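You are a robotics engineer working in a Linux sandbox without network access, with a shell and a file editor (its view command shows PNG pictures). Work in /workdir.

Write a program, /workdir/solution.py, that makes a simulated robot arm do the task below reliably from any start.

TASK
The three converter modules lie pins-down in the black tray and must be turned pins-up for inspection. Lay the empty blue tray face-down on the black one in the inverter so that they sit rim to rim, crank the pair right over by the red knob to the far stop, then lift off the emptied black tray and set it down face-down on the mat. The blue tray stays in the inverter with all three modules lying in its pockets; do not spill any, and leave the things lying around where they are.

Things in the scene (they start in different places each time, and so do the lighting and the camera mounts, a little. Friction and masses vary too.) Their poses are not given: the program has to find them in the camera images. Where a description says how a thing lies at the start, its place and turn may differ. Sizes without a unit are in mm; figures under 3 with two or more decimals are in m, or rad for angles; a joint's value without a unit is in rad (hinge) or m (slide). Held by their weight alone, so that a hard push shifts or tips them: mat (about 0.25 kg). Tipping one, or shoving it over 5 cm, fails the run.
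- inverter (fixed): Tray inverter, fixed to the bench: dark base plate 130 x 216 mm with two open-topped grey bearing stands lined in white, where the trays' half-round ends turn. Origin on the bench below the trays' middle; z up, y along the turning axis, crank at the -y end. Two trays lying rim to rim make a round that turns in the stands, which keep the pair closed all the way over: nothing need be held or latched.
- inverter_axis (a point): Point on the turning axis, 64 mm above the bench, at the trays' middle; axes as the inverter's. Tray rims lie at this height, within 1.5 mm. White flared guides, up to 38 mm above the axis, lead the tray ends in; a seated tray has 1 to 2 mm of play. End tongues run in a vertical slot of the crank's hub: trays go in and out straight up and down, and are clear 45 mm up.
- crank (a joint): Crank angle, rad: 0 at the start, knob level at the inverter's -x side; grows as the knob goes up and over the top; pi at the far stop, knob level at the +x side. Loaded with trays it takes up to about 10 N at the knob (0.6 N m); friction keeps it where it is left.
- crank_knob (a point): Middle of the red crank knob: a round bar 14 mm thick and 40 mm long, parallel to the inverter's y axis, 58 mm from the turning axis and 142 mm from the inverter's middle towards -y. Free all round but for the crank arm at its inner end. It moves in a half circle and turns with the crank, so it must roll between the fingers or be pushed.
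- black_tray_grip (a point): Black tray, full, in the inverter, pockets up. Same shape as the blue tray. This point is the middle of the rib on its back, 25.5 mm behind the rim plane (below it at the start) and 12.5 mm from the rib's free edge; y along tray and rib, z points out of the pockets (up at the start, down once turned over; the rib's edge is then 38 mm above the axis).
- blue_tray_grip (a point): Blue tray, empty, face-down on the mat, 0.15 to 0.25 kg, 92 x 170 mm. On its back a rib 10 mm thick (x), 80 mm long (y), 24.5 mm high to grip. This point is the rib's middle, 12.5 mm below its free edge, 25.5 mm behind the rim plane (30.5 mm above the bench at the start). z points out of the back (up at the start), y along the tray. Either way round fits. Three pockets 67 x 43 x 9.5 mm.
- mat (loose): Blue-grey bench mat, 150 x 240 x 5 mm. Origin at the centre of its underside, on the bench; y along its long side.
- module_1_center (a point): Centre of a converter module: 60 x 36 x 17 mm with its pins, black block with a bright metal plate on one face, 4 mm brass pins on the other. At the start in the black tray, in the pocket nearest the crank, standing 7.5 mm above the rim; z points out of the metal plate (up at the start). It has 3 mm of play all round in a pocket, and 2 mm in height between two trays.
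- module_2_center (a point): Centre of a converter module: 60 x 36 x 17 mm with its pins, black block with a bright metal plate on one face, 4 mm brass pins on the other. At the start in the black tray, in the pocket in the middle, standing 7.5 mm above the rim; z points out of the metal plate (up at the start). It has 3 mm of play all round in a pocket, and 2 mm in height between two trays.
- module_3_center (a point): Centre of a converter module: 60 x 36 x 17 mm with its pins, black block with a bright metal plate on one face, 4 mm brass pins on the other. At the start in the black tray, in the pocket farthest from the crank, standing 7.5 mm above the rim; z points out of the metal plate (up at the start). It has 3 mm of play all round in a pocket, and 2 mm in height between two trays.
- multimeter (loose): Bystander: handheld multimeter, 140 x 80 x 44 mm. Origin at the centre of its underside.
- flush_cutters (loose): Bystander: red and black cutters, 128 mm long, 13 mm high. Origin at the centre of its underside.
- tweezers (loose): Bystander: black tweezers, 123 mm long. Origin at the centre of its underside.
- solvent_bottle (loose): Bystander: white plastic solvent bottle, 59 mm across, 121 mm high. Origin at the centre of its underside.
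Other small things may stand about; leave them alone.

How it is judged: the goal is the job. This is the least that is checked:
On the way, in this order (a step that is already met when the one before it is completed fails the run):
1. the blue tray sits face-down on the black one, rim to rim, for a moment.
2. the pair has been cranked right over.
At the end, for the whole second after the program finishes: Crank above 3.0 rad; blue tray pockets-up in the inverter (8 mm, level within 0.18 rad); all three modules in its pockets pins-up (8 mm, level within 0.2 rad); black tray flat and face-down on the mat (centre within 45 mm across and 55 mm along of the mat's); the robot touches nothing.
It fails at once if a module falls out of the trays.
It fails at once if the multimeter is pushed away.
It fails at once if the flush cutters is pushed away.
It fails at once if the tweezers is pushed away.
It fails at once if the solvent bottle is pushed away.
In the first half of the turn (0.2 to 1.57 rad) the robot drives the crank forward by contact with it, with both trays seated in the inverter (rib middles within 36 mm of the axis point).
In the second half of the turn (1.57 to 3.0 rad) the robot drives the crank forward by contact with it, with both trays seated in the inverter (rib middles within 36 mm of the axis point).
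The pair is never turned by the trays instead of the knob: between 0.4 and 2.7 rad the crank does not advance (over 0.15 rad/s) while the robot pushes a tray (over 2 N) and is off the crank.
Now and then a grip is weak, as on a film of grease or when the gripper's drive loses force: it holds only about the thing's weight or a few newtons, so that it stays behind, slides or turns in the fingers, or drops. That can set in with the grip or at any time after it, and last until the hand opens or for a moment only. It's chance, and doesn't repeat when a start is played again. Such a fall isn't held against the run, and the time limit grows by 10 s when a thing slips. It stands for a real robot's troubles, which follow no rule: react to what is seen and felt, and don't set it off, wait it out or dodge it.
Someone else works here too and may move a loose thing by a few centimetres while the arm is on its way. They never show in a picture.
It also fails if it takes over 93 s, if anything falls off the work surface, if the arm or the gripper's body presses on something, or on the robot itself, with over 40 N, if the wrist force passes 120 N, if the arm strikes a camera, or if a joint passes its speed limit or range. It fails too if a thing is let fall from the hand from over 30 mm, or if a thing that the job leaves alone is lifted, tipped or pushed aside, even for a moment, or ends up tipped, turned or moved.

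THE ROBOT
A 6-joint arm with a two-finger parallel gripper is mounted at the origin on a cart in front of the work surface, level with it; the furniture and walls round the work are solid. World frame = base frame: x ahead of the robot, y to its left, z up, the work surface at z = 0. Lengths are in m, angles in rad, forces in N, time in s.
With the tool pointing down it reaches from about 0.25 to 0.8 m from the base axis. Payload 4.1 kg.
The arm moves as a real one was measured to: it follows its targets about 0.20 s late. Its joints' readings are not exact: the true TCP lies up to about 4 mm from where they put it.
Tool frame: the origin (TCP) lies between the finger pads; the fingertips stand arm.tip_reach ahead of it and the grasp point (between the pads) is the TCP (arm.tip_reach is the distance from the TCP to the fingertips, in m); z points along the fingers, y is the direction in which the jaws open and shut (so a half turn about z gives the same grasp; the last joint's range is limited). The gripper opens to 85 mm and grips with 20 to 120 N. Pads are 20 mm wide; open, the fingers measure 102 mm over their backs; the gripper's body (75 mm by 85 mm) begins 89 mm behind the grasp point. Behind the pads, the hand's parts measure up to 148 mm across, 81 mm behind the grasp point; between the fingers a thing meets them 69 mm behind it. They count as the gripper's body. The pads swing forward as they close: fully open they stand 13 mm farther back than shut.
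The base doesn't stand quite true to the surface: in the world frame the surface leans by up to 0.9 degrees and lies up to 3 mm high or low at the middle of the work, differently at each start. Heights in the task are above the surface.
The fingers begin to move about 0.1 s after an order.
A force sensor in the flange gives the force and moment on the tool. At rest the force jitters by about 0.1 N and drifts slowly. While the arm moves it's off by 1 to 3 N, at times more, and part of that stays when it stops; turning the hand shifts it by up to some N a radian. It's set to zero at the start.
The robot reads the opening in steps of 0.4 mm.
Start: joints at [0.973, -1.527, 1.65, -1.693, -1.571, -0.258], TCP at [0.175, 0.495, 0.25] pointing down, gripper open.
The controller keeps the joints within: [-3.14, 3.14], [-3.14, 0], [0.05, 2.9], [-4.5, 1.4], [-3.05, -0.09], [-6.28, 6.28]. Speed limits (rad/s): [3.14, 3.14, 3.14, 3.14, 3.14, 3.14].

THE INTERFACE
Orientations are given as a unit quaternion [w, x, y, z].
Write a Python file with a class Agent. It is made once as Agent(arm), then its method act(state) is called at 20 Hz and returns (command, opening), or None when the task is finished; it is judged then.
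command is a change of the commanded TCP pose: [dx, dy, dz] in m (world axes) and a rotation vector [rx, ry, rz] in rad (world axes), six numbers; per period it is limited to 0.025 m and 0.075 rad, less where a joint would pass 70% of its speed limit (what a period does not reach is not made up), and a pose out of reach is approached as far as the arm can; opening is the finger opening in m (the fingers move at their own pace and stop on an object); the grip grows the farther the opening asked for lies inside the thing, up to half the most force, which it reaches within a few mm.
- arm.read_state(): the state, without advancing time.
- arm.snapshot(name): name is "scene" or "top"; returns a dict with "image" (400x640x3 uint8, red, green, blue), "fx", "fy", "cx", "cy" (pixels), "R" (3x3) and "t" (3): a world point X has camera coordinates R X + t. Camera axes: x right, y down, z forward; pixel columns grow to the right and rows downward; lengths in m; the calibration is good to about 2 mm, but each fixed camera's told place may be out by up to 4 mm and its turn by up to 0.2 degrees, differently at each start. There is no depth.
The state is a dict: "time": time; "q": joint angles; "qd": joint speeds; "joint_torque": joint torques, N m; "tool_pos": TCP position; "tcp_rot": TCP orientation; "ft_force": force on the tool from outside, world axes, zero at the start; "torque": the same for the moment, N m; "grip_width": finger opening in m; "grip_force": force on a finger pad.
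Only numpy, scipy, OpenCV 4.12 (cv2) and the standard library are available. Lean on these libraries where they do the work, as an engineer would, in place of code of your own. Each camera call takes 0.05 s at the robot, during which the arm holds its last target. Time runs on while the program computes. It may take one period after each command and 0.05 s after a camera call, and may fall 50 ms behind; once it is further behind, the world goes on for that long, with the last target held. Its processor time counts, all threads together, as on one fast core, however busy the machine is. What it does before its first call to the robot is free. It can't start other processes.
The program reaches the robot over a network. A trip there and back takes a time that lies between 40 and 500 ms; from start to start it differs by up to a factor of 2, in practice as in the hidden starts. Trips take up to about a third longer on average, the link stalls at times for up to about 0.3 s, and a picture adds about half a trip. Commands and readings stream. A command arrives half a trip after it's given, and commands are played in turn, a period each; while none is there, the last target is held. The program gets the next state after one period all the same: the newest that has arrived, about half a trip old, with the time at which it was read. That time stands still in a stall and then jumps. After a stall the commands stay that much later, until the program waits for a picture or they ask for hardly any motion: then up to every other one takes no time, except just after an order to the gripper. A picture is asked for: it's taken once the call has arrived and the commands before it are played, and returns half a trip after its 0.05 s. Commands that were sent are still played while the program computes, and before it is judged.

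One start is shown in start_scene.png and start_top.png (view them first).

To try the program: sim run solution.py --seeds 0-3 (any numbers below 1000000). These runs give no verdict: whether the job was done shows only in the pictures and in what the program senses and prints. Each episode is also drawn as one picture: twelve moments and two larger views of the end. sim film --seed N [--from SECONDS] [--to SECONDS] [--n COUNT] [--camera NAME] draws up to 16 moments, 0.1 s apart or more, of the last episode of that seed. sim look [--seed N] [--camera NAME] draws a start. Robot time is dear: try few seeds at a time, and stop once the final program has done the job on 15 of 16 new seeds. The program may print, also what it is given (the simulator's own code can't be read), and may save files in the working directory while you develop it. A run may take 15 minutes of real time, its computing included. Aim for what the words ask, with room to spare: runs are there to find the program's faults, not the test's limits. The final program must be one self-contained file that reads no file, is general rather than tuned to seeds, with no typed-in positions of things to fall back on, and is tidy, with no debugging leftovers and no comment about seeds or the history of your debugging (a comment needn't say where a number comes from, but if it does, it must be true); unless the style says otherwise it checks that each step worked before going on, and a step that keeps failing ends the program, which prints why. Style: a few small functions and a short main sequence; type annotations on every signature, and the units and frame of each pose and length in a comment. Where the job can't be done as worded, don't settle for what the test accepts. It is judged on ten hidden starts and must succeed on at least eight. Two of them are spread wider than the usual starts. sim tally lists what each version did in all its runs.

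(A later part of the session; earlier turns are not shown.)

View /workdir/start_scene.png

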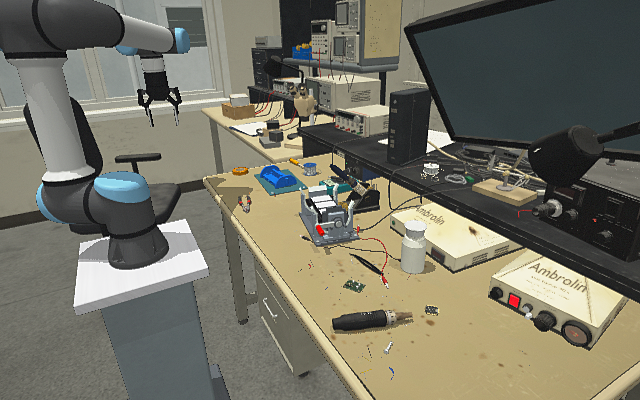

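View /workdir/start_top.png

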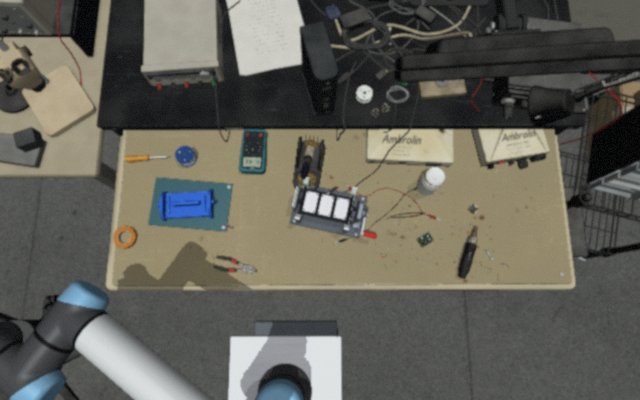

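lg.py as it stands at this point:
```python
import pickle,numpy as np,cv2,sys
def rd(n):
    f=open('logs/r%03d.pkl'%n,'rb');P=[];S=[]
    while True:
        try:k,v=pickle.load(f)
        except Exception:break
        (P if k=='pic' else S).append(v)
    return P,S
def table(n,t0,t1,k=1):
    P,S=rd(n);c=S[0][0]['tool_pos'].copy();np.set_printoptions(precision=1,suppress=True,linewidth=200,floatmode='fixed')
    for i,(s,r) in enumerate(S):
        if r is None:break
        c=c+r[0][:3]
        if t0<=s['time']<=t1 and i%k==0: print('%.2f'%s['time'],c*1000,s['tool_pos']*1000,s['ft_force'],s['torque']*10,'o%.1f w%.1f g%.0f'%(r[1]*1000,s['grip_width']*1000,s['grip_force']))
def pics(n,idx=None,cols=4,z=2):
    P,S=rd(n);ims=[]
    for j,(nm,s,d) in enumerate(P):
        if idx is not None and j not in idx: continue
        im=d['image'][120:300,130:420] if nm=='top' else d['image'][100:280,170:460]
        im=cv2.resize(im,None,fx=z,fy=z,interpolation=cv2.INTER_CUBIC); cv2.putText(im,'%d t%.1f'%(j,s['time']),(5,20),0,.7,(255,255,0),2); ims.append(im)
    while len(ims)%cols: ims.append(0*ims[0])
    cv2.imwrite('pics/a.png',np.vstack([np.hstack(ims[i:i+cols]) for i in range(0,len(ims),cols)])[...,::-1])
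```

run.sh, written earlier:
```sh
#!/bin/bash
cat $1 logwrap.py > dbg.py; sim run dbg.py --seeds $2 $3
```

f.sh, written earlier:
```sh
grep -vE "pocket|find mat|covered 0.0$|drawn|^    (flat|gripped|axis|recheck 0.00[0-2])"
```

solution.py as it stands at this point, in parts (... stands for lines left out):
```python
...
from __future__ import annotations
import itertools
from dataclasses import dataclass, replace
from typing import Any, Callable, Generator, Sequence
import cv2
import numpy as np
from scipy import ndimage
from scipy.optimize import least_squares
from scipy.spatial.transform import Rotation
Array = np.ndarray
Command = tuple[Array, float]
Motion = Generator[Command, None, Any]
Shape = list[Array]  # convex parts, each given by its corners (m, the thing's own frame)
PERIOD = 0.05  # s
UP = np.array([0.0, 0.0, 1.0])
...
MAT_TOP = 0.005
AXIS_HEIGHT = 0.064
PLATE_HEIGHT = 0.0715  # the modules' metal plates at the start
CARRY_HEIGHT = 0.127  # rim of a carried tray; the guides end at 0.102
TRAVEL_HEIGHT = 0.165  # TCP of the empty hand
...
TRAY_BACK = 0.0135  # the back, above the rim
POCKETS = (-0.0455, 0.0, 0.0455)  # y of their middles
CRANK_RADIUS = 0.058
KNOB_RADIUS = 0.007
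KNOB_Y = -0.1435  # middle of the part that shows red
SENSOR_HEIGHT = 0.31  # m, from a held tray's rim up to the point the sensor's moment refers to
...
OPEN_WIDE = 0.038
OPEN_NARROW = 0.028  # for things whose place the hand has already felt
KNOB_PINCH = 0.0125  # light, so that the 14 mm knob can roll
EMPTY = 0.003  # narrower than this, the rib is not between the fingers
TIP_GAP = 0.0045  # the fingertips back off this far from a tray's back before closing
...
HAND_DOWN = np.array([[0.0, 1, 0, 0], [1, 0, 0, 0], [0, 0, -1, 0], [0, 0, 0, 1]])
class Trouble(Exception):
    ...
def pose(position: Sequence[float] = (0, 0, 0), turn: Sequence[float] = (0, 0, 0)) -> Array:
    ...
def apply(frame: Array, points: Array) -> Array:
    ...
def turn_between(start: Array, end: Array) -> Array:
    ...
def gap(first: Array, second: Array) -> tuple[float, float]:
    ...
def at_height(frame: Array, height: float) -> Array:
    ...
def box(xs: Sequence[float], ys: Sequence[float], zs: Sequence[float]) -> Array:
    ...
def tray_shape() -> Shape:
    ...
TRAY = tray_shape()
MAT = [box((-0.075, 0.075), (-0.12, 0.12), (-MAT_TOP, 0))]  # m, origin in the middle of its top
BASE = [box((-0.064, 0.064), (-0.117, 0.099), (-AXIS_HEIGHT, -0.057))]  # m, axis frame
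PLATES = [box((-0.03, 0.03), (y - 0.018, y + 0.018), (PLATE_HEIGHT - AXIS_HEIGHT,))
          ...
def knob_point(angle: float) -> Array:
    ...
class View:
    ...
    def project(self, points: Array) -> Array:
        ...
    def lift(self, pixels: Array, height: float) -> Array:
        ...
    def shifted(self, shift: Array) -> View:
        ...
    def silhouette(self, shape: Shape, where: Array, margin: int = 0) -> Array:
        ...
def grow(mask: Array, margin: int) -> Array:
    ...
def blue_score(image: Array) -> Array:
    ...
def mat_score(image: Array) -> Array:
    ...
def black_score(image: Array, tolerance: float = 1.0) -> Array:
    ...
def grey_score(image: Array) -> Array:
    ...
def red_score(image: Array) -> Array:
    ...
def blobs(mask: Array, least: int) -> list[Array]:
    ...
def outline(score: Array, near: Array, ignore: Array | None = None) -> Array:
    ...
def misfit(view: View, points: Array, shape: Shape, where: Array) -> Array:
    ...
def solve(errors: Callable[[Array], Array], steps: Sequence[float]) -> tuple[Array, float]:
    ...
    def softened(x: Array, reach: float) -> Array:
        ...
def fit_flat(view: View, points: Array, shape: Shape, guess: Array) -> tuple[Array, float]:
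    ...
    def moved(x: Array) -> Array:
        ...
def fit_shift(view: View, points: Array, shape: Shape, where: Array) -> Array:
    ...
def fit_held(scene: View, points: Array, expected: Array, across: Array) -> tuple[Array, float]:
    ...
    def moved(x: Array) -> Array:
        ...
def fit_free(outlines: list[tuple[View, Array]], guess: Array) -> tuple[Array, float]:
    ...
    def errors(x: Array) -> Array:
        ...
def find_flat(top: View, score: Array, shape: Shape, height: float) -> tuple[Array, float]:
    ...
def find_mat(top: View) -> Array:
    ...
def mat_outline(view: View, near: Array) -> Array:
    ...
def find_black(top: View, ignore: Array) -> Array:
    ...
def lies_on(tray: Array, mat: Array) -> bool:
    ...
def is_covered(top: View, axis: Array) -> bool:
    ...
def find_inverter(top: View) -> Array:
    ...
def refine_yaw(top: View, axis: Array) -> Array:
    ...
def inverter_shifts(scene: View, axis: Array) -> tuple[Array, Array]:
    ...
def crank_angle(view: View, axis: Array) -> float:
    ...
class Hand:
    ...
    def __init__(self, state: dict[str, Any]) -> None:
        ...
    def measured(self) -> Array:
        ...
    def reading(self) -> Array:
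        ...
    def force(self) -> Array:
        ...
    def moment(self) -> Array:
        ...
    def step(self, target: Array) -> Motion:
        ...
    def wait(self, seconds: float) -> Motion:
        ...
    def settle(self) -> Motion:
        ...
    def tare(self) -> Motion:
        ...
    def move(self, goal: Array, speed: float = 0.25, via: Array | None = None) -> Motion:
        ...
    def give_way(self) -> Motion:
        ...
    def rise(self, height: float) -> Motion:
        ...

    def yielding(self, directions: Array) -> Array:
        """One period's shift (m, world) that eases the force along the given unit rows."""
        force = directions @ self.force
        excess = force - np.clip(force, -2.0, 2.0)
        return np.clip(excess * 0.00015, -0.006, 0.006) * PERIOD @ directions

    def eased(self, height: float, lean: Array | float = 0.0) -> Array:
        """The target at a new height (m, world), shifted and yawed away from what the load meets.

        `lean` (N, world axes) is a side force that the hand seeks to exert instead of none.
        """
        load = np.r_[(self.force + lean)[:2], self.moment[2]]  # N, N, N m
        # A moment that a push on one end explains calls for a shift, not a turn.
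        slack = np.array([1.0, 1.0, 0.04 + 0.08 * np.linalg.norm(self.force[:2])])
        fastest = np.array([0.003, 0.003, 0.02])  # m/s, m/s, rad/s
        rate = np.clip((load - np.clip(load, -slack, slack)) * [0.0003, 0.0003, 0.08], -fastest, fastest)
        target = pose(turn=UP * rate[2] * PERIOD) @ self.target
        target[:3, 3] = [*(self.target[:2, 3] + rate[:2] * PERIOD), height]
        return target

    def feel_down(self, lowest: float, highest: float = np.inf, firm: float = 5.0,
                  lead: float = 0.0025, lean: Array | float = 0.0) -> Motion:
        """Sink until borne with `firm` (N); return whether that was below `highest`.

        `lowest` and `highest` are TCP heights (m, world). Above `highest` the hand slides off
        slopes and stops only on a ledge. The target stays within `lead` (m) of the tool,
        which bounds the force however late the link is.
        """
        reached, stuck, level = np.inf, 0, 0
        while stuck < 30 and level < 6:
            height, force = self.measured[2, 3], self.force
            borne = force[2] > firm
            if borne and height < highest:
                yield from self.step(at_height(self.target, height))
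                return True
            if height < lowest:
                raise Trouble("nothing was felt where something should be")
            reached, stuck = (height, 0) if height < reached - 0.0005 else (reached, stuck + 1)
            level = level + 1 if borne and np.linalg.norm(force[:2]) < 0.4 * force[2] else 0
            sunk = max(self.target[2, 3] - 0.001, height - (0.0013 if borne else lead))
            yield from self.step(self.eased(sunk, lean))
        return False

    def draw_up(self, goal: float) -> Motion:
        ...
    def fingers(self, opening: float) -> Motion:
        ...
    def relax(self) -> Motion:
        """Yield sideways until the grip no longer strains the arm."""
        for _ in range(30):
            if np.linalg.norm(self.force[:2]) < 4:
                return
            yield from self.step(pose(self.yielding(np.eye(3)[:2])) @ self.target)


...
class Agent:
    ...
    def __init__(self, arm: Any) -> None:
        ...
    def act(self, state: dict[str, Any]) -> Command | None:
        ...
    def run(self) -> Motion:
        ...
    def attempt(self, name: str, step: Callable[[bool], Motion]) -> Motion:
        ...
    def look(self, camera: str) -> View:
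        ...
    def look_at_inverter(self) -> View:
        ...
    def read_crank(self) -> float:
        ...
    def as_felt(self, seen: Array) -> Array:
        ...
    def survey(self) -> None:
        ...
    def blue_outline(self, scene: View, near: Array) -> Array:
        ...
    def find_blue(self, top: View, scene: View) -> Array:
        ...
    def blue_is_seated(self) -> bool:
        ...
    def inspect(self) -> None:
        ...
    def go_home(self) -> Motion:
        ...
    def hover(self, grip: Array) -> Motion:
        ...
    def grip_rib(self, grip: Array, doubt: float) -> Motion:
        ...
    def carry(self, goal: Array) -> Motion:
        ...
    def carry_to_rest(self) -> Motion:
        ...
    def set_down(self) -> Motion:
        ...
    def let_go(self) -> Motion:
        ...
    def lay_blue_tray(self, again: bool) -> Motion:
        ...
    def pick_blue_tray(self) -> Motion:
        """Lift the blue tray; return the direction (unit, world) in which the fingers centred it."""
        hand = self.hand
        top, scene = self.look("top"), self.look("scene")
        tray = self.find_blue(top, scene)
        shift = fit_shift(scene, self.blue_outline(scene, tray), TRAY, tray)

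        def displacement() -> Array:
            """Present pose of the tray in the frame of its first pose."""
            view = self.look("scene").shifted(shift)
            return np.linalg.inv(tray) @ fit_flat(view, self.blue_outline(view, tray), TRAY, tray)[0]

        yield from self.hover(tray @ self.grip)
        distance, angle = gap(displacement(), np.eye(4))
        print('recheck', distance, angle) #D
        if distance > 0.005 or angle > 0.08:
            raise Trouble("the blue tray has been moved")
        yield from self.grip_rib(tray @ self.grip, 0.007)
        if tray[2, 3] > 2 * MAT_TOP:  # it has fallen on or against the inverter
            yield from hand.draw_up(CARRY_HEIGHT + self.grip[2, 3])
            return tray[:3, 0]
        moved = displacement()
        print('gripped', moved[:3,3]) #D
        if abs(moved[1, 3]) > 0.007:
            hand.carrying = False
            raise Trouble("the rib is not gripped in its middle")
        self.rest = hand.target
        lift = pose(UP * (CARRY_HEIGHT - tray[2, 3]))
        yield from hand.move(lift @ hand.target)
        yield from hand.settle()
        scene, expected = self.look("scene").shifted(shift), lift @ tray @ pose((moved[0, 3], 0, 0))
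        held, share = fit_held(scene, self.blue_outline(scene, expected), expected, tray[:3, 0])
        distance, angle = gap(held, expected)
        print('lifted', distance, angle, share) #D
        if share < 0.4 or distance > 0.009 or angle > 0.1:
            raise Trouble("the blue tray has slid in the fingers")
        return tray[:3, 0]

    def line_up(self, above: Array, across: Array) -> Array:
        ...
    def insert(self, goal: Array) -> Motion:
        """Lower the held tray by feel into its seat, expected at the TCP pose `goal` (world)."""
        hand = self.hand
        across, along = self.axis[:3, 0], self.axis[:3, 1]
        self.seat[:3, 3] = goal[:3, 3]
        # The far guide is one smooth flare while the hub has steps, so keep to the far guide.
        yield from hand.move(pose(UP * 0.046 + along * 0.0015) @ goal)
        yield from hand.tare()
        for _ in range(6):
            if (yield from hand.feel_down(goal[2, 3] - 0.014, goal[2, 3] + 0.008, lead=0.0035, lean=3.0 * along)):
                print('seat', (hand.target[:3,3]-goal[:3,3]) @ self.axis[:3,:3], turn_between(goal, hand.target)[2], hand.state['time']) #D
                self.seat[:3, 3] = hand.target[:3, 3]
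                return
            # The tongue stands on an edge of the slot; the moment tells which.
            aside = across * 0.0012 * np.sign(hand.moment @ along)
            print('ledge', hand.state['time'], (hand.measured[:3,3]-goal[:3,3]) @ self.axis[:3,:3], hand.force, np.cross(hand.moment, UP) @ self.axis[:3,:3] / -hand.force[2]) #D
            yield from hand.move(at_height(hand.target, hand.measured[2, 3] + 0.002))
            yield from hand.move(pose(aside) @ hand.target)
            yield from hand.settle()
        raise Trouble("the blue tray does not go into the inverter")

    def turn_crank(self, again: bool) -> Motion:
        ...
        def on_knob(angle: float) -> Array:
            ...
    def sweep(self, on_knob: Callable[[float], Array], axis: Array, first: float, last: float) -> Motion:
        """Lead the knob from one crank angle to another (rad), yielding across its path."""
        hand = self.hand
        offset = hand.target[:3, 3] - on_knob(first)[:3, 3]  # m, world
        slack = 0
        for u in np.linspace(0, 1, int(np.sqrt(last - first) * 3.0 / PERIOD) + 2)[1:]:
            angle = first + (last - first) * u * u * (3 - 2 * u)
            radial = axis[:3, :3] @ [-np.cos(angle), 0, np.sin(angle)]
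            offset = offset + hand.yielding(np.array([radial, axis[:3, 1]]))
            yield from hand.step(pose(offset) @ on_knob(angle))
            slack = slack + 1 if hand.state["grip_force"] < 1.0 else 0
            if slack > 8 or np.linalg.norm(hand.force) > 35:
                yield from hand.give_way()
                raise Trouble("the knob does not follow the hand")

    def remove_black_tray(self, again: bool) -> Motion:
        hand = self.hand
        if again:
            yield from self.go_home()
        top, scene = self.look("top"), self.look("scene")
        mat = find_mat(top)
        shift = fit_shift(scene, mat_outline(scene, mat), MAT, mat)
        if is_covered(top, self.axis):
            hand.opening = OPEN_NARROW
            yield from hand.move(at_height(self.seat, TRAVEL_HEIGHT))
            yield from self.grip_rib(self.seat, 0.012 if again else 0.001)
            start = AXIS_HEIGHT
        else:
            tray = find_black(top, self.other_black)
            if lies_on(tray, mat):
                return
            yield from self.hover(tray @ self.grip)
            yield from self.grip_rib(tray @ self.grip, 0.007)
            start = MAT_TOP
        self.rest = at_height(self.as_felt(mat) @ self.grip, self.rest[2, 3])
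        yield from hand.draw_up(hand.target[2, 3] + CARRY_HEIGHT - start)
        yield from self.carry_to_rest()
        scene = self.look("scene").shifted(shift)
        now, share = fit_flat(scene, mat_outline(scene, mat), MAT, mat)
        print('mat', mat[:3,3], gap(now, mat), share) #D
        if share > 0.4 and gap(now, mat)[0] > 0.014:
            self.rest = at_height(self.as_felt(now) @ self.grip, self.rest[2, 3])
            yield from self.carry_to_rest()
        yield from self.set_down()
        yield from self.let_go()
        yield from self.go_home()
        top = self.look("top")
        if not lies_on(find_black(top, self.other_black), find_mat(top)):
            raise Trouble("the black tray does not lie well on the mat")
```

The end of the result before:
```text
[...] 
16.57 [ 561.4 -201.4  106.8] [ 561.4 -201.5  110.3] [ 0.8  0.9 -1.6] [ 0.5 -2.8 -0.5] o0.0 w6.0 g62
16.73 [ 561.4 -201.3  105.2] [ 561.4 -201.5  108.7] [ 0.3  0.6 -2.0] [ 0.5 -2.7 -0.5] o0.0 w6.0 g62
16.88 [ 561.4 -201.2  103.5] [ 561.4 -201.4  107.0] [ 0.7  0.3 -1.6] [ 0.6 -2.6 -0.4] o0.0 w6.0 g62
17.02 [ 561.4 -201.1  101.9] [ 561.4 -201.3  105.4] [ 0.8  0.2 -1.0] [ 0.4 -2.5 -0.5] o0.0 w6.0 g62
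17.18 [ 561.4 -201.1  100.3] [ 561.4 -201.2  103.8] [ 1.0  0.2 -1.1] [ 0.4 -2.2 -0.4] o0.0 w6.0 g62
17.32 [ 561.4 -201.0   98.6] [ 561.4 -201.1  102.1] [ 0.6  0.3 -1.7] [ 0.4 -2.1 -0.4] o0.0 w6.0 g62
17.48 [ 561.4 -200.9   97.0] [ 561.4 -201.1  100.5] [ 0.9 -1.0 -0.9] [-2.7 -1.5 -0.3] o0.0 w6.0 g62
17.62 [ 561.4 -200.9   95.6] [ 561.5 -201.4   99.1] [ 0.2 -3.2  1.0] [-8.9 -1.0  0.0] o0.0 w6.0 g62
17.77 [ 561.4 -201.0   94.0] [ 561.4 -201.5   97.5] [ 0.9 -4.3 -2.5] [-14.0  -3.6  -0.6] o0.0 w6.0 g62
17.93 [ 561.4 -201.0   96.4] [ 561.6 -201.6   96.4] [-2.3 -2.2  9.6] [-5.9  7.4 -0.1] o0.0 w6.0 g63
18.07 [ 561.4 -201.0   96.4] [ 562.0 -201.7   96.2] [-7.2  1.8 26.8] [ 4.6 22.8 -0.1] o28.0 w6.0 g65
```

```bash
cd /workdir; python3 - <<'E'
s=open('solution.py').read()
def rep(a,b):
    global s
    assert s.count(a)==1,(s.count(a),a)
    s=s.replace(a,b)
rep("def eased(self, height: float, lean: Array | float = 0.0)","def eased(self, height: float)")
rep('''what the load meets.

        `lean` (N, world axes) is a side force that the hand seeks to exert instead of none.
        """''','''what the load meets."""''')
rep("(self.force + lean)[:2]","self.force[:2]")
rep("lead: float = 0.0025, lean: Array | float = 0.0)","lead: float = 0.0025)")
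rep("self.eased(sunk, lean)","self.eased(sunk)")
rep('''            borne = force[2] > firm
            if borne and height < highest:''','''            borne = force[2] > firm
            level = level + 1 if borne and np.linalg.norm(force[:2]) < 0.45 * force[2] else 0
            if borne and height < highest and (level or stuck > 10):''')
rep("            level = level + 1 if borne and np.linalg.norm(force[:2]) < 0.4 * force[2] else 0\n","")
rep(", lean=3.0 * along","")
rep("keep to the far guide.\n        yield from hand.move(pose(UP * 0.046 + along * 0.0015)","err towards the far guide.\n        yield from hand.move(pose(UP * 0.046 + along * 0.0025)")
rep('''            # The tongue stands on an edge of the slot; the moment tells which.
            aside = across * 0.0012 * np.sign(hand.moment @ along)
''','''            # The moment tells on which side the tray is caught; step away from it.
            if hand.measured[2, 3] > goal[2, 3] + 0.026:  # an end is on top of the hub
                aside = -along * 0.0025 * np.sign(hand.moment @ across)
            else:  # the tongue is on an edge of the slot
                aside = across * 0.0012 * np.sign(hand.moment @ along)
''')
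open('solution.py','w').write(s)
def variant(name,*pairs):
    t=s
    for a,b in pairs:
        assert t.count(a)==1,a
        t=t.replace(a,b)
    open(name,'w').write(t)
variant('fi1.py',("UP * 0.046 + along * 0.0025","UP * 0.046 + along * 0.0025 - across*0.004"),
 ("            slack = slack + 1 if","            if first==0 and angle>0.6: hand.opening=0.03\n            slack = slack + 1 if"),
 ("        self.rest = at_height(self.as_felt(mat)","        if not again: hand.opening=0.014; hand.carrying=True; yield from hand.draw_up(hand.target[2,3]+0.03); hand.opening=0; yield from hand.wait(1)\n        self.rest = at_height(self.as_felt(mat)"))
variant('fi2.py',("UP * 0.046 + along * 0.0025","UP * 0.046 - along * 0.004 + across*0.004"),
 ("            slack = slack + 1 if","            if first==0 and angle>2.3: hand.opening=0.03\n            slack = slack + 1 if"),
 ("        distance, angle = gap(held, expected)\n","        distance, angle = gap(held, expected)\n        if hand.state['time']<12: distance=1\n"))
E
./run.sh fi1.py 30 | bash f.sh;  ./run.sh fi2.py 31 | bash f.sh
```

```text
seed 30: ran (30.54 s, 0.11 s of it while the program computed)
  peaks (forces smoothed over 0.04 s; joint_speed as a share of its limit): {'wrist_N': 59.36, 'joint_speed': 0.29}
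  printed:
    LOG logs/r019.pkl
    yaw -0.00344842343517428 0.9694323144104804
    touch -0.002916550257089881 0.005984 62.39688823465258 [0.908  0.3913 0.474 ]
    lifted 0.0011200686712928216 0.027756814668103973 0.7972972972972973
    held [-0.0011 -0.001   0.0002] 0.03283700755291876 0.7788461538461539
    ledge 16.1583 [-0.0032  0.0022  0.0209] [ 1.9833  2.5893 13.0027] [-0.0165 -0.0333 -0.    ]
    ledge 17.9583 [-0.0019  0.0024  0.018 ] [ 2.4036 -0.2464  9.9328] [-0.0389  0.0483 -0.    ]
    seat [-0.001   0.0023  0.0004] 0.0 20.8583
    seated? [-0.0009 -0.0005  0.0017] 0.01899993691212899 0.6383928571428571
    28.9 s, turning the crank: the knob does not follow the hand.
    Stopped: the hand ran into something.
1 run
seed 31: ran (73.76 s, 0.28 s of it while the program computed)
  peaks (forces smoothed over 0.04 s; joint_speed as a share of its limit): {'wrist_N': 35.79, 'joint_speed': 0.37}
  printed:
    LOG logs/r020.pkl
    yaw -0.00012973813700227797 0.8926553672316384
    touch 0.0012408459778065484 0.005984 62.41943724453449 [ 0.5999  0.0048 -0.1483]
    7.4 s, laying the blue tray on: the tray slipped out of the fingers.
    seated? [-0. -0.  0.] 0.0 0.0
    touch 0.0013492483395203328 0.005984 62.435590121895075 [-0.1535  0.476  -0.1264]
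    lifted 0.001096472069683126 0.007597283491348889 0.704225352112676
    held [0.01   0.001  0.0024] 0.004008632409493771 0.7337278106508875
    ledge 24.1917 [ 0.0044 -0.0042  0.0339] [-1.0254  1.4412 10.833 ] [ 0.0105 -0.0631 -0.    ]
    ledge 25.4917 [ 0.0044 -0.0017  0.0335] [-1.3179  1.2847 10.4524] [ 0.0189 -0.0637 -0.    ]
    ledge 29.3417 [0.0036 0.0036 0.0172] [-1.5018  3.3006 11.265 ] [ 0.0203 -0.0617 -0.    ]
    seat [0.0019 0.0038 0.0004] -3.403296277503919e-19 31.8417
    seated? [0.0018 0.0004 0.0002] 0.013266447492993053 0.6593406593406593
    46.4 s, turning the crank: nothing was felt where something should be.
    stop 54.3333 -0.007430849738313372
    angle 3.1199999999999983
    touch 0.0012221714911745535 0.0056099999999999995 62.09970474024885 [-0.0105  0.0965 -1.0498]
    mat [0.4264 0.2916 0.005 ] (0.002293968222886727, 0.002669567708472868) 0.9764705882352941
    down 0.0011614827606932707
    find black [0.4267 0.2958 0.005 ] 0.9345794392523364
    Done: the three modules lie pins-up in the blue tray.
1 run
```

```bash
cd /workdir; python3 -c "
from lg import *
table(19,26.5,31,2);print();table(20,6,8,1);print();table(20,41.5,55,5)
"
```

```text
26.50 [ 414.5 -313.3   56.5] [ 414.9 -313.3   56.4] [3.2 0.3 1.1] [  2.7 -10.6  -0.3] o12.5 w12.7 g17
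26.60 [ 414.6 -313.3   57.1] [ 414.9 -313.3   56.4] [2.7 0.6 1.1] [ 2.9 -9.7 -0.1] o12.5 w12.7 g17
26.70 [ 414.6 -313.3   58.1] [ 414.9 -313.3   56.4] [ 2.9 -0.2 -0.1] [ 2.1 -9.7 -0.2] o12.5 w12.7 g17
26.80 [ 414.7 -313.3   59.5] [ 414.8 -313.2   56.5] [ 3.6 -1.1 -2.3] [ -0.9 -11.5  -0.2] o12.5 w12.7 g17
26.90 [ 414.8 -313.3   61.3] [ 414.8 -313.2   57.0] [ 3.3 -1.2 -3.4] [ -1.4 -10.7  -0.2] o12.5 w12.7 g17
27.00 [ 415.0 -313.3   63.4] [ 414.8 -313.2   57.8] [ 3.4 -1.8 -5.1] [ -3.1 -10.4  -0.2] o12.5 w12.7 g17
27.10 [ 415.4 -313.3   65.8] [ 414.8 -313.2   59.0] [ 3.2 -2.3 -7.1] [ -4.8 -10.0  -0.3] o12.5 w12.7 g17
27.20 [ 415.8 -313.3   68.5] [ 414.9 -313.2   60.5] [ 3.0 -2.5 -7.7] [-5.3 -9.6 -0.2] o12.5 w12.7 g17
27.30 [ 416.4 -313.3   71.5] [ 415.0 -313.1   62.5] [ 2.6 -2.1 -7.9] [-5.0 -8.4 -0.2] o12.5 w12.7 g17
27.40 [ 417.3 -313.2   74.8] [ 415.3 -313.1   64.8] [ 1.8 -2.1 -7.4] [-4.8 -6.2 -0.2] o12.5 w12.7 g17
27.50 [ 418.3 -313.2   78.2] [ 415.6 -313.1   67.3] [ 1.3 -2.3 -7.4] [-4.6 -4.3 -0.1] o12.5 w12.7 g17
27.60 [ 419.6 -313.1   81.8] [ 416.1 -313.1   70.2] [ 0.2 -2.5 -7.4] [-4.0 -1.6 -0.1] o12.5 w12.7 g16
27.70 [ 421.1 -313.1   85.6] [ 416.8 -313.0   73.3] [-0.9 -2.2 -8.4] [-4.2  0.5 -0.1] o12.5 w12.7 g16
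27.80 [ 423.0 -313.0   89.4] [ 417.7 -313.0   76.6] [-1.8 -1.9 -8.2] [-3.8  3.3 -0.1] o12.5 w12.7 g16
27.90 [ 425.2 -312.9   93.3] [ 418.8 -312.9   80.1] [-2.7 -2.3 -7.9] [-3.5  6.3  0.0] o12.5 w12.7 g16
28.00 [ 427.7 -312.8   97.1] [ 420.2 -312.9   83.7] [-3.8 -1.7 -6.6] [-2.2 10.2 -0.0] o30.0 w12.7 g16
28.10 [ 430.5 -312.6  100.9] [ 421.9 -312.8   87.5] [-5.5 -0.8 -5.8] [-1.1 14.3 -0.2] o30.0 w12.7 g16
28.20 [ 433.7 -312.5  104.6] [ 424.4 -312.9   91.7] [-1.1 -0.1 -0.1] [ 0.0 -0.2  0.1] o30.0 w20.2 g0
28.30 [ 437.2 -312.4  108.2] [ 427.0 -312.8   95.8] [-1.4 -0.3 -0.1] [ 0.2 -0.0  0.1] o30.0 w29.9 g0
28.40 [ 441.0 -312.2  111.5] [ 429.7 -312.7   99.6] [-1.0 -0.2 -0.1] [ 0.2 -0.1  0.1] o30.0 w29.9 g0
28.50 [ 445.0 -312.0  114.5] [ 432.3 -312.6  103.1] [-8.5 -1.4  0.7] [-0.7 21.0  0.1] o30.0 w29.9 g4
28.60 [ 449.3 -311.8  117.4] [ 435.0 -312.6  106.6] [-17.0   0.9   5.5] [ 4.3 48.8 -0.2] o30.0 w29.9 g8
28.70 [ 453.8 -311.6  120.0] [ 437.9 -312.5  110.0] [-26.8   3.1  13.5] [12.1 79.0 -0.7] o30.0 w29.9 g13
28.80 [ 439.5 -312.5  111.7] [ 441.2 -312.4  113.3] [-36.6   6.5  23.5] [ 21.4 110.5  -1.5] o30.0 w29.9 g18
28.90 [ 439.5 -312.5  111.7] [ 444.8 -312.4  116.7] [-45.3  10.9  37.2] [ 34.6 139.7  -2.5] o30.0 w29.9 g22
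29.00 [ 439.5 -312.5  112.9] [ 445.0 -312.5  117.3] [-38.0  12.8  37.9] [ 39.8 117.4  -2.7] o30.0 w29.9 g19
29.10 [ 441.7 -312.5  114.7] [ 441.7 -312.5  114.7] [-25.4   7.6  22.6] [24.0 77.1 -1.5] o30.0 w29.9 g12

6.02 [421.5 267.8  40.2] [422.1 268.0  37.0] [-5.8 -0.8 18.5] [-4.4  9.7 -0.5] o38.0 w38.1 g9
6.07 [421.5 267.8  41.3] [422.1 268.1  37.0] [-4.7 -0.3 14.0] [-2.9  7.2 -0.4] o38.0 w38.1 g7
6.12 [421.5 267.8  41.7] [422.0 268.0  37.2] [-1.6  0.7  5.0] [ 0.7  0.3 -0.2] o38.0 w38.1 g3
6.17 [421.5 267.8  41.7] [421.7 267.9  37.4] [-1.4  0.9 -0.2] [ 0.1  0.3 -0.3] o0.0 w38.1 g0
6.22 [421.5 267.8  41.7] [421.5 267.9  37.9] [-1.3  0.8 -0.2] [ 0.1  0.3 -0.2] o0.0 w38.1 g0
6.27 [421.5 267.8  41.7] [421.4 267.8  38.7] [-1.5  0.8 -0.5] [ 0.1  0.2 -0.3] o0.0 w38.1 g0
6.32 [421.5 267.8  41.7] [421.5 267.8  39.6] [-1.8  0.5 -0.2] [ 0.1  0.1 -0.3] o0.0 w38.1 g0
6.37 [421.5 267.8  41.7] [421.5 267.9  40.4] [-1.4  0.7 -0.1] [ 0.1  0.1 -0.4] o0.0 w36.7 g0
6.42 [421.5 267.8  41.7] [421.5 267.9  40.9] [-1.2  1.3 -0.1] [ 0.1  0.2 -0.3] o0.0 w29.5 g0
6.47 [421.5 267.8  41.7] [421.4 267.9  41.2] [-0.2  1.3 -0.3] [ 0.5 -1.2 -0.3] o0.0 w22.1 g0
6.52 [421.5 267.8  41.7] [421.4 267.9  41.4] [-2.9  0.7 -0.5] [-0.4  3.5 -0.4] o0.0 w14.6 g0
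6.57 [421.5 267.8  41.7] [421.5 267.9  41.6] [-2.5  0.3  5.3] [-1.4  1.8 -0.7] o0.0 w7.5 g37
6.62 [421.5 267.8  41.7] [421.7 267.9  41.8] [-0.8  0.9  0.4] [ 0.6 -2.6 -0.3] o0.0 w6.0 g62
6.67 [421.5 267.8  41.7] [421.6 267.9  41.8] [-1.2  1.3  0.0] [ 0.7 -2.9 -0.3] o0.0 w6.0 g62
6.72 [421.5 267.8  43.1] [421.6 267.9  41.8] [-0.7  0.7  0.3] [ 0.7 -2.7 -0.3] o0.0 w6.0 g62
6.94 [421.5 267.8  47.0] [421.5 267.9  41.8] [-1.2  0.8 -0.0] [ 0.3 -1.4 -0.3] o0.0 w9.3 g13
6.99 [421.5 267.8  53.0] [421.5 267.9  41.8] [-1.2  1.1 -0.0] [ 0.2 -1.3 -0.2] o0.0 w9.0 g15
7.04 [421.5 267.8  60.8] [421.5 267.9  41.8] [-1.0  0.9 -0.9] [ 0.5 -2.1 -0.2] o0.0 w9.0 g15
7.09 [421.5 267.8  70.0] [421.4 267.8  42.0] [-1.0  0.8 -1.9] [ 0.2 -1.0 -0.3] o0.0 w9.0 g15
7.14 [421.5 267.8  80.3] [421.3 267.8  42.9] [-1.2  0.8 -2.1] [ 0.2 -1.2 -0.3] o0.0 w9.0 g15
7.19 [421.5 267.8  91.4] [421.3 267.8  45.0] [-0.8  1.2 -1.9] [ 0.3 -1.3 -0.2] o0.0 w9.0 g15
7.24 [421.5 267.8 102.7] [421.3 267.8  48.6] [-1.1  1.0 -1.5] [ 0.1 -0.4 -0.2] o0.0 w9.0 g15
7.29 [421.5 267.8 114.1] [421.3 267.8  53.7] [-1.9  0.2 -1.5] [ 0.0  0.9 -0.3] o0.0 w8.6 g15
7.34 [421.5 267.8 125.1] [421.4 267.8  60.4] [-1.8  0.5 -1.9] [ 0.0  1.2 -0.3] o0.0 w8.6 g15
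7.39 [421.5 267.8 125.1] [421.5 267.9  68.5] [-2.0  1.4 -0.3] [ 0.2  0.1 -0.2] o28.0 w1.5 g0
7.44 [421.5 267.8 125.1] [421.7 267.9  77.7] [-1.4  1.1 -0.9] [ 0.2  0.1 -0.3] o28.0 w0.0 g0
7.49 [421.5 267.8 125.1] [421.9 268.0  87.6] [-1.9  2.0 -0.6] [ 0.2  0.2 -0.2] o28.0 w0.0 g0
7.54 [421.5 267.8 125.1] [422.1 268.0  98.0] [-1.0  0.7  0.0] [ 0.2  0.1 -0.3] o28.0 w0.0 g0
7.59 [421.5 267.8 125.1] [422.3 268.1 107.1] [-0.8  0.4  0.8] [ 0.1  0.1 -0.2] o28.0 w1.5 g0
7.64 [421.5 267.8 125.1] [422.2 268.1 113.7] [-0.9  0.9  1.7] [ 0.1  0.2 -0.3] o28.0 w8.6 g0
7.69 [421.5 267.8 125.1] [422.1 268.0 118.0] [-1.1  0.6  0.5] [ 0.2  0.2 -0.2] o28.0 w16.1 g0
7.74 [421.5 267.8 125.1] [421.9 268.0 120.7] [-1.5  0.5  0.2] [ 0.0  0.2 -0.3] o28.0 w23.6 g0
7.79 [421.5 267.8 125.1] [421.7 267.9 122.5] [-1.3  0.6 -0.3] [ 0.1  0.3 -0.3] o28.0 w27.7 g0
7.84 [421.5 267.8 125.1] [421.6 267.9 123.5] [-1.7  0.8 -0.2] [ 0.2  0.2 -0.3] o28.0 w28.0 g0
7.89 [421.5 267.8 126.5] [421.6 267.9 124.1] [-1.1  0.7 -0.3] [ 0.1  0.3 -0.3] o28.0 w28.0 g0
7.94 [421.5 267.8 130.2] [421.5 267.9 124.5] [-1.1  1.0 -0.4] [ 0.2  0.2 -0.3] o28.0 w28.0 g0
7.99 [421.5 267.8 135.5] [421.5 267.9 124.8] [-1.3  1.0 -0.0] [ 0.2  0.1 -0.2] o28.0 w28.0 g0

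41.52 [ 560.4 -224.9   78.7] [ 559.9 -225.0   80.8] [-3.7  0.9  1.9] [ 0.2  6.6 -0.3] o30.0 w29.9 g1
41.77 [ 560.3 -224.9   76.4] [ 560.2 -225.0   78.9] [-3.2  0.9  2.1] [ 0.2  6.7 -0.3] o30.0 w29.9 g1
42.02 [ 560.2 -224.9   74.5] [ 560.2 -225.0   77.0] [-2.8  0.4  1.8] [-0.0  5.3 -0.4] o30.0 w29.9 g1
42.27 [ 560.2 -224.9   72.6] [ 560.2 -224.9   75.1] [-2.4  0.7  1.4] [-0.1  3.2 -0.4] o30.0 w29.9 g1
42.52 [ 560.2 -224.9   70.6] [ 560.2 -224.9   73.1] [-2.0  0.3  0.9] [-0.0  2.1 -0.3] o30.0 w29.9 g0
42.77 [ 560.2 -224.9   68.7] [ 560.1 -224.9   71.2] [-1.7  0.4  0.8] [ 0.1  1.4 -0.2] o30.0 w29.9 g0
43.02 [ 560.2 -224.9   66.8] [ 560.1 -224.9   69.3] [-1.5  0.4  0.7] [ 0.1  1.1 -0.3] o30.0 w29.9 g0
43.27 [ 560.2 -224.9   64.9] [ 560.2 -224.9   67.4] [-1.5  0.8  0.3] [ 0.1  0.8 -0.2] o30.0 w29.9 g0
43.52 [ 560.2 -224.9   63.0] [ 560.1 -224.9   65.5] [-1.2  0.4  0.8] [ 0.1  0.7 -0.3] o30.0 w29.9 g0
43.77 [ 560.2 -224.9   61.0] [ 560.2 -224.9   63.5] [-0.8  0.4  0.1] [ 0.2  0.5 -0.2] o30.0 w29.9 g0
44.02 [ 560.2 -224.9   59.1] [ 560.2 -224.9   61.6] [-1.3  0.5  0.4] [ 0.0  0.3 -0.2] o30.0 w29.9 g0
44.27 [ 560.2 -224.9   57.2] [ 560.2 -224.9   59.7] [-1.0  0.4  0.1] [ 0.1  0.4 -0.3] o30.0 w29.9 g0
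44.52 [ 560.2 -224.9   55.3] [ 560.2 -224.9   57.8] [-1.3  0.5  0.2] [ 0.1  0.2 -0.3] o30.0 w29.9 g0
44.77 [ 560.2 -224.9   53.3] [ 560.2 -224.9   55.8] [-1.9  0.3  0.4] [ 0.0  0.2 -0.3] o30.0 w29.9 g0
45.02 [ 560.2 -224.9   51.4] [ 560.2 -224.9   53.9] [-1.5  0.8  0.4] [ 0.1  0.3 -0.2] o30.0 w29.9 g0
45.27 [ 560.2 -224.9   49.5] [ 560.2 -224.9   52.0] [-1.4  0.9  0.4] [ 0.1  0.2 -0.2] o30.0 w29.9 g0
45.52 [ 560.2 -224.9   47.6] [ 560.2 -224.9   50.1] [-0.9  0.6  0.6] [ 0.1  0.3 -0.2] o30.0 w29.9 g0
45.77 [ 560.2 -224.9   45.6] [ 560.2 -224.9   48.1] [-1.3  0.7  0.0] [ 0.1  0.3 -0.2] o30.0 w29.9 g0
46.02 [ 560.2 -224.9   43.7] [ 560.2 -224.9   46.2] [-1.0  0.7  0.3] [ 0.1  0.2 -0.3] o30.0 w29.9 g0
46.27 [ 560.2 -224.9   41.8] [ 560.2 -224.9   44.3] [-1.0  0.8  0.5] [ 0.1  0.3 -0.3] o30.0 w29.9 g0
46.52 [ 560.2 -224.9   41.0] [ 560.2 -224.9   42.4] [-0.7  1.0  0.3] [ 0.1  0.2 -0.2] o30.0 w29.9 g0
46.77 [ 560.2 -224.9   69.8] [ 560.1 -224.8   41.4] [-0.9  0.2  0.1] [ 0.1  0.2 -0.2] o30.0 w29.9 g0
47.02 [ 560.2 -224.9  125.8] [ 560.1 -224.9   60.1] [-1.4  0.9 -0.9] [ 0.1  0.2 -0.2] o30.0 w29.9 g0
47.27 [ 560.2 -224.9  163.6] [ 560.2 -225.1  108.7] [-4.6  0.1 -2.3] [ 0.3  9.7 -0.3] o30.0 w29.9 g2
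47.52 [ 560.2 -224.9  165.0] [ 560.7 -225.2  152.8] [-1.3  0.4  1.2] [ 0.2  0.1 -0.2] o30.0 w29.9 g0
47.77 [ 560.2 -224.9  165.0] [ 560.3 -224.9  163.9] [-1.3  0.7 -0.6] [ 0.3  0.3 -0.3] o30.0 w29.9 g0
48.18 [ 551.5 -224.7  165.0] [ 560.0 -224.9  165.0] [-0.9  0.7 -0.2] [ 0.3 -0.1 -0.3] o38.0 w31.4 g0
48.43 [ 551.5 -224.7  140.3] [ 554.1 -224.8  164.8] [-1.5  0.5  0.0] [ 0.2  0.4 -0.1] o38.0 w38.1 g0
48.68 [ 551.5 -224.7  100.3] [ 552.0 -224.9  148.5] [-0.9  0.6  0.7] [ 0.2  0.3 -0.2] o38.0 w38.1 g0
48.93 [ 551.5 -224.7   90.2] [ 551.8 -224.9  111.8] [-1.9  0.4 -0.3] [ 0.0  0.2 -0.2] o38.0 w38.1 g0
49.18 [ 551.5 -224.7   90.2] [ 551.5 -224.7   92.7] [-1.3  0.6 -0.3] [ 0.2  0.2 -0.3] o38.0 w38.1 g0
49.43 [ 551.5 -224.7   90.2] [ 551.5 -224.7   90.4] [-1.4  0.5  0.1] [ 0.1  0.3 -0.3] o38.0 w38.1 g0
49.68 [ 551.5 -224.7   90.2] [ 551.5 -224.7   90.2] [-1.4  0.7  0.1] [ 0.1  0.2 -0.2] o12.5 w36.7 g0
49.93 [ 551.5 -224.7   90.2] [ 551.8 -224.7   90.4] [1.4 0.7 0.7] [ 0.2 -7.8 -0.7] o12.5 w12.7 g17
50.18 [ 552.1 -224.7   89.3] [ 551.8 -224.7   90.4] [1.3 0.8 0.8] [ 0.4 -7.4 -0.7] o12.5 w12.7 g17
50.43 [ 553.6 -224.7   86.9] [ 552.2 -224.7   89.9] [-0.9  2.3  4.3] [ 4.5  0.2 -0.6] o12.5 w12.7 g17
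50.68 [ 555.5 -224.8   83.3] [ 553.3 -224.7   88.0] [-2.6  2.4  5.9] [ 5.6  6.5 -0.5] o12.5 w12.7 g17
50.93 [ 557.3 -224.8   79.1] [ 554.9 -224.7   84.7] [-3.9  2.1  5.4] [ 5.5  8.8 -0.5] o12.5 w12.7 g17
51.18 [ 558.7 -224.8   74.7] [ 556.7 -224.7   80.6] [-4.7  2.5  5.6] [ 5.5 11.0 -0.5] o12.5 w12.7 g18
51.43 [ 559.7 -224.8   70.9] [ 558.2 -224.7   76.2] [-4.8  2.4  5.3] [ 5.5 11.9 -0.5] o12.5 w12.7 g18
51.68 [ 560.3 -224.8   68.1] [ 559.3 -224.7   72.2] [-4.7  2.8  5.0] [ 5.6 12.2 -0.5] o12.5 w12.7 g18
51.93 [ 560.4 -224.8   67.0] [ 560.0 -224.7   69.1] [-4.9  3.1  4.8] [ 5.6 11.8 -0.5] o12.5 w12.7 g18
52.18 [ 560.2 -224.7   64.8] [ 560.2 -224.7   67.3] [-4.4  2.5  4.7] [ 5.8 10.5 -0.5] o12.5 w12.7 g18
52.43 [ 560.2 -224.7   63.1] [ 560.4 -224.7   65.6] [-1.8  2.2  5.1] [ 4.6  3.2 -0.5] o12.5 w12.7 g18
52.68 [ 560.2 -224.7   61.6] [ 560.6 -224.7   64.1] [0.5 1.9 5.3] [ 4.0 -1.5 -0.5] o12.5 w12.7 g18
52.93 [ 560.3 -224.6   60.1] [ 560.7 -224.7   62.6] [1.2 1.5 5.5] [ 3.6 -4.4 -0.5] o12.5 w12.7 g18
53.09 [ 560.4 -224.6   59.2] [ 560.8 -224.7   61.7] [1.4 1.9 5.5] [ 3.5 -5.5 -0.6] o12.5 w12.7 g18
53.43 [ 560.6 -224.6   57.7] [ 560.9 -224.7   60.2] [1.6 1.7 5.8] [ 3.3 -5.1 -0.6] o12.5 w12.7 g18
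53.68 [ 560.7 -224.6   56.4] [ 561.0 -224.7   58.9] [1.4 1.4 5.8] [ 2.9 -4.6 -0.6] o12.5 w12.7 g19
53.93 [ 560.7 -224.6   55.0] [ 561.1 -224.7   57.5] [0.5 1.6 5.2] [ 3.2 -2.8 -0.6] o12.5 w12.7 g19
54.18 [ 560.8 -224.6   53.6] [ 561.1 -224.7   56.1] [-1.6  2.9 10.9] [ 7.2  4.4 -0.6] o12.5 w12.7 g19
54.43 [ 560.8 -224.6   55.9] [ 561.3 -224.7   55.7] [-10.0   7.2  26.2] [18.8 25.1 -0.6] o28.0 w12.7 g21
54.68 [ 560.8 -224.6   55.9] [ 560.8 -224.6   55.6] [-1.2  0.3  0.2] [ 0.1  0.2 -0.2] o28.0 w28.0 g0
54.93 [ 560.8 -224.6   75.0] [ 560.7 -224.6   55.9] [-1.1  0.5  0.1] [ 0.0  0.2 -0.3] o28.0 w28.0 g0
```

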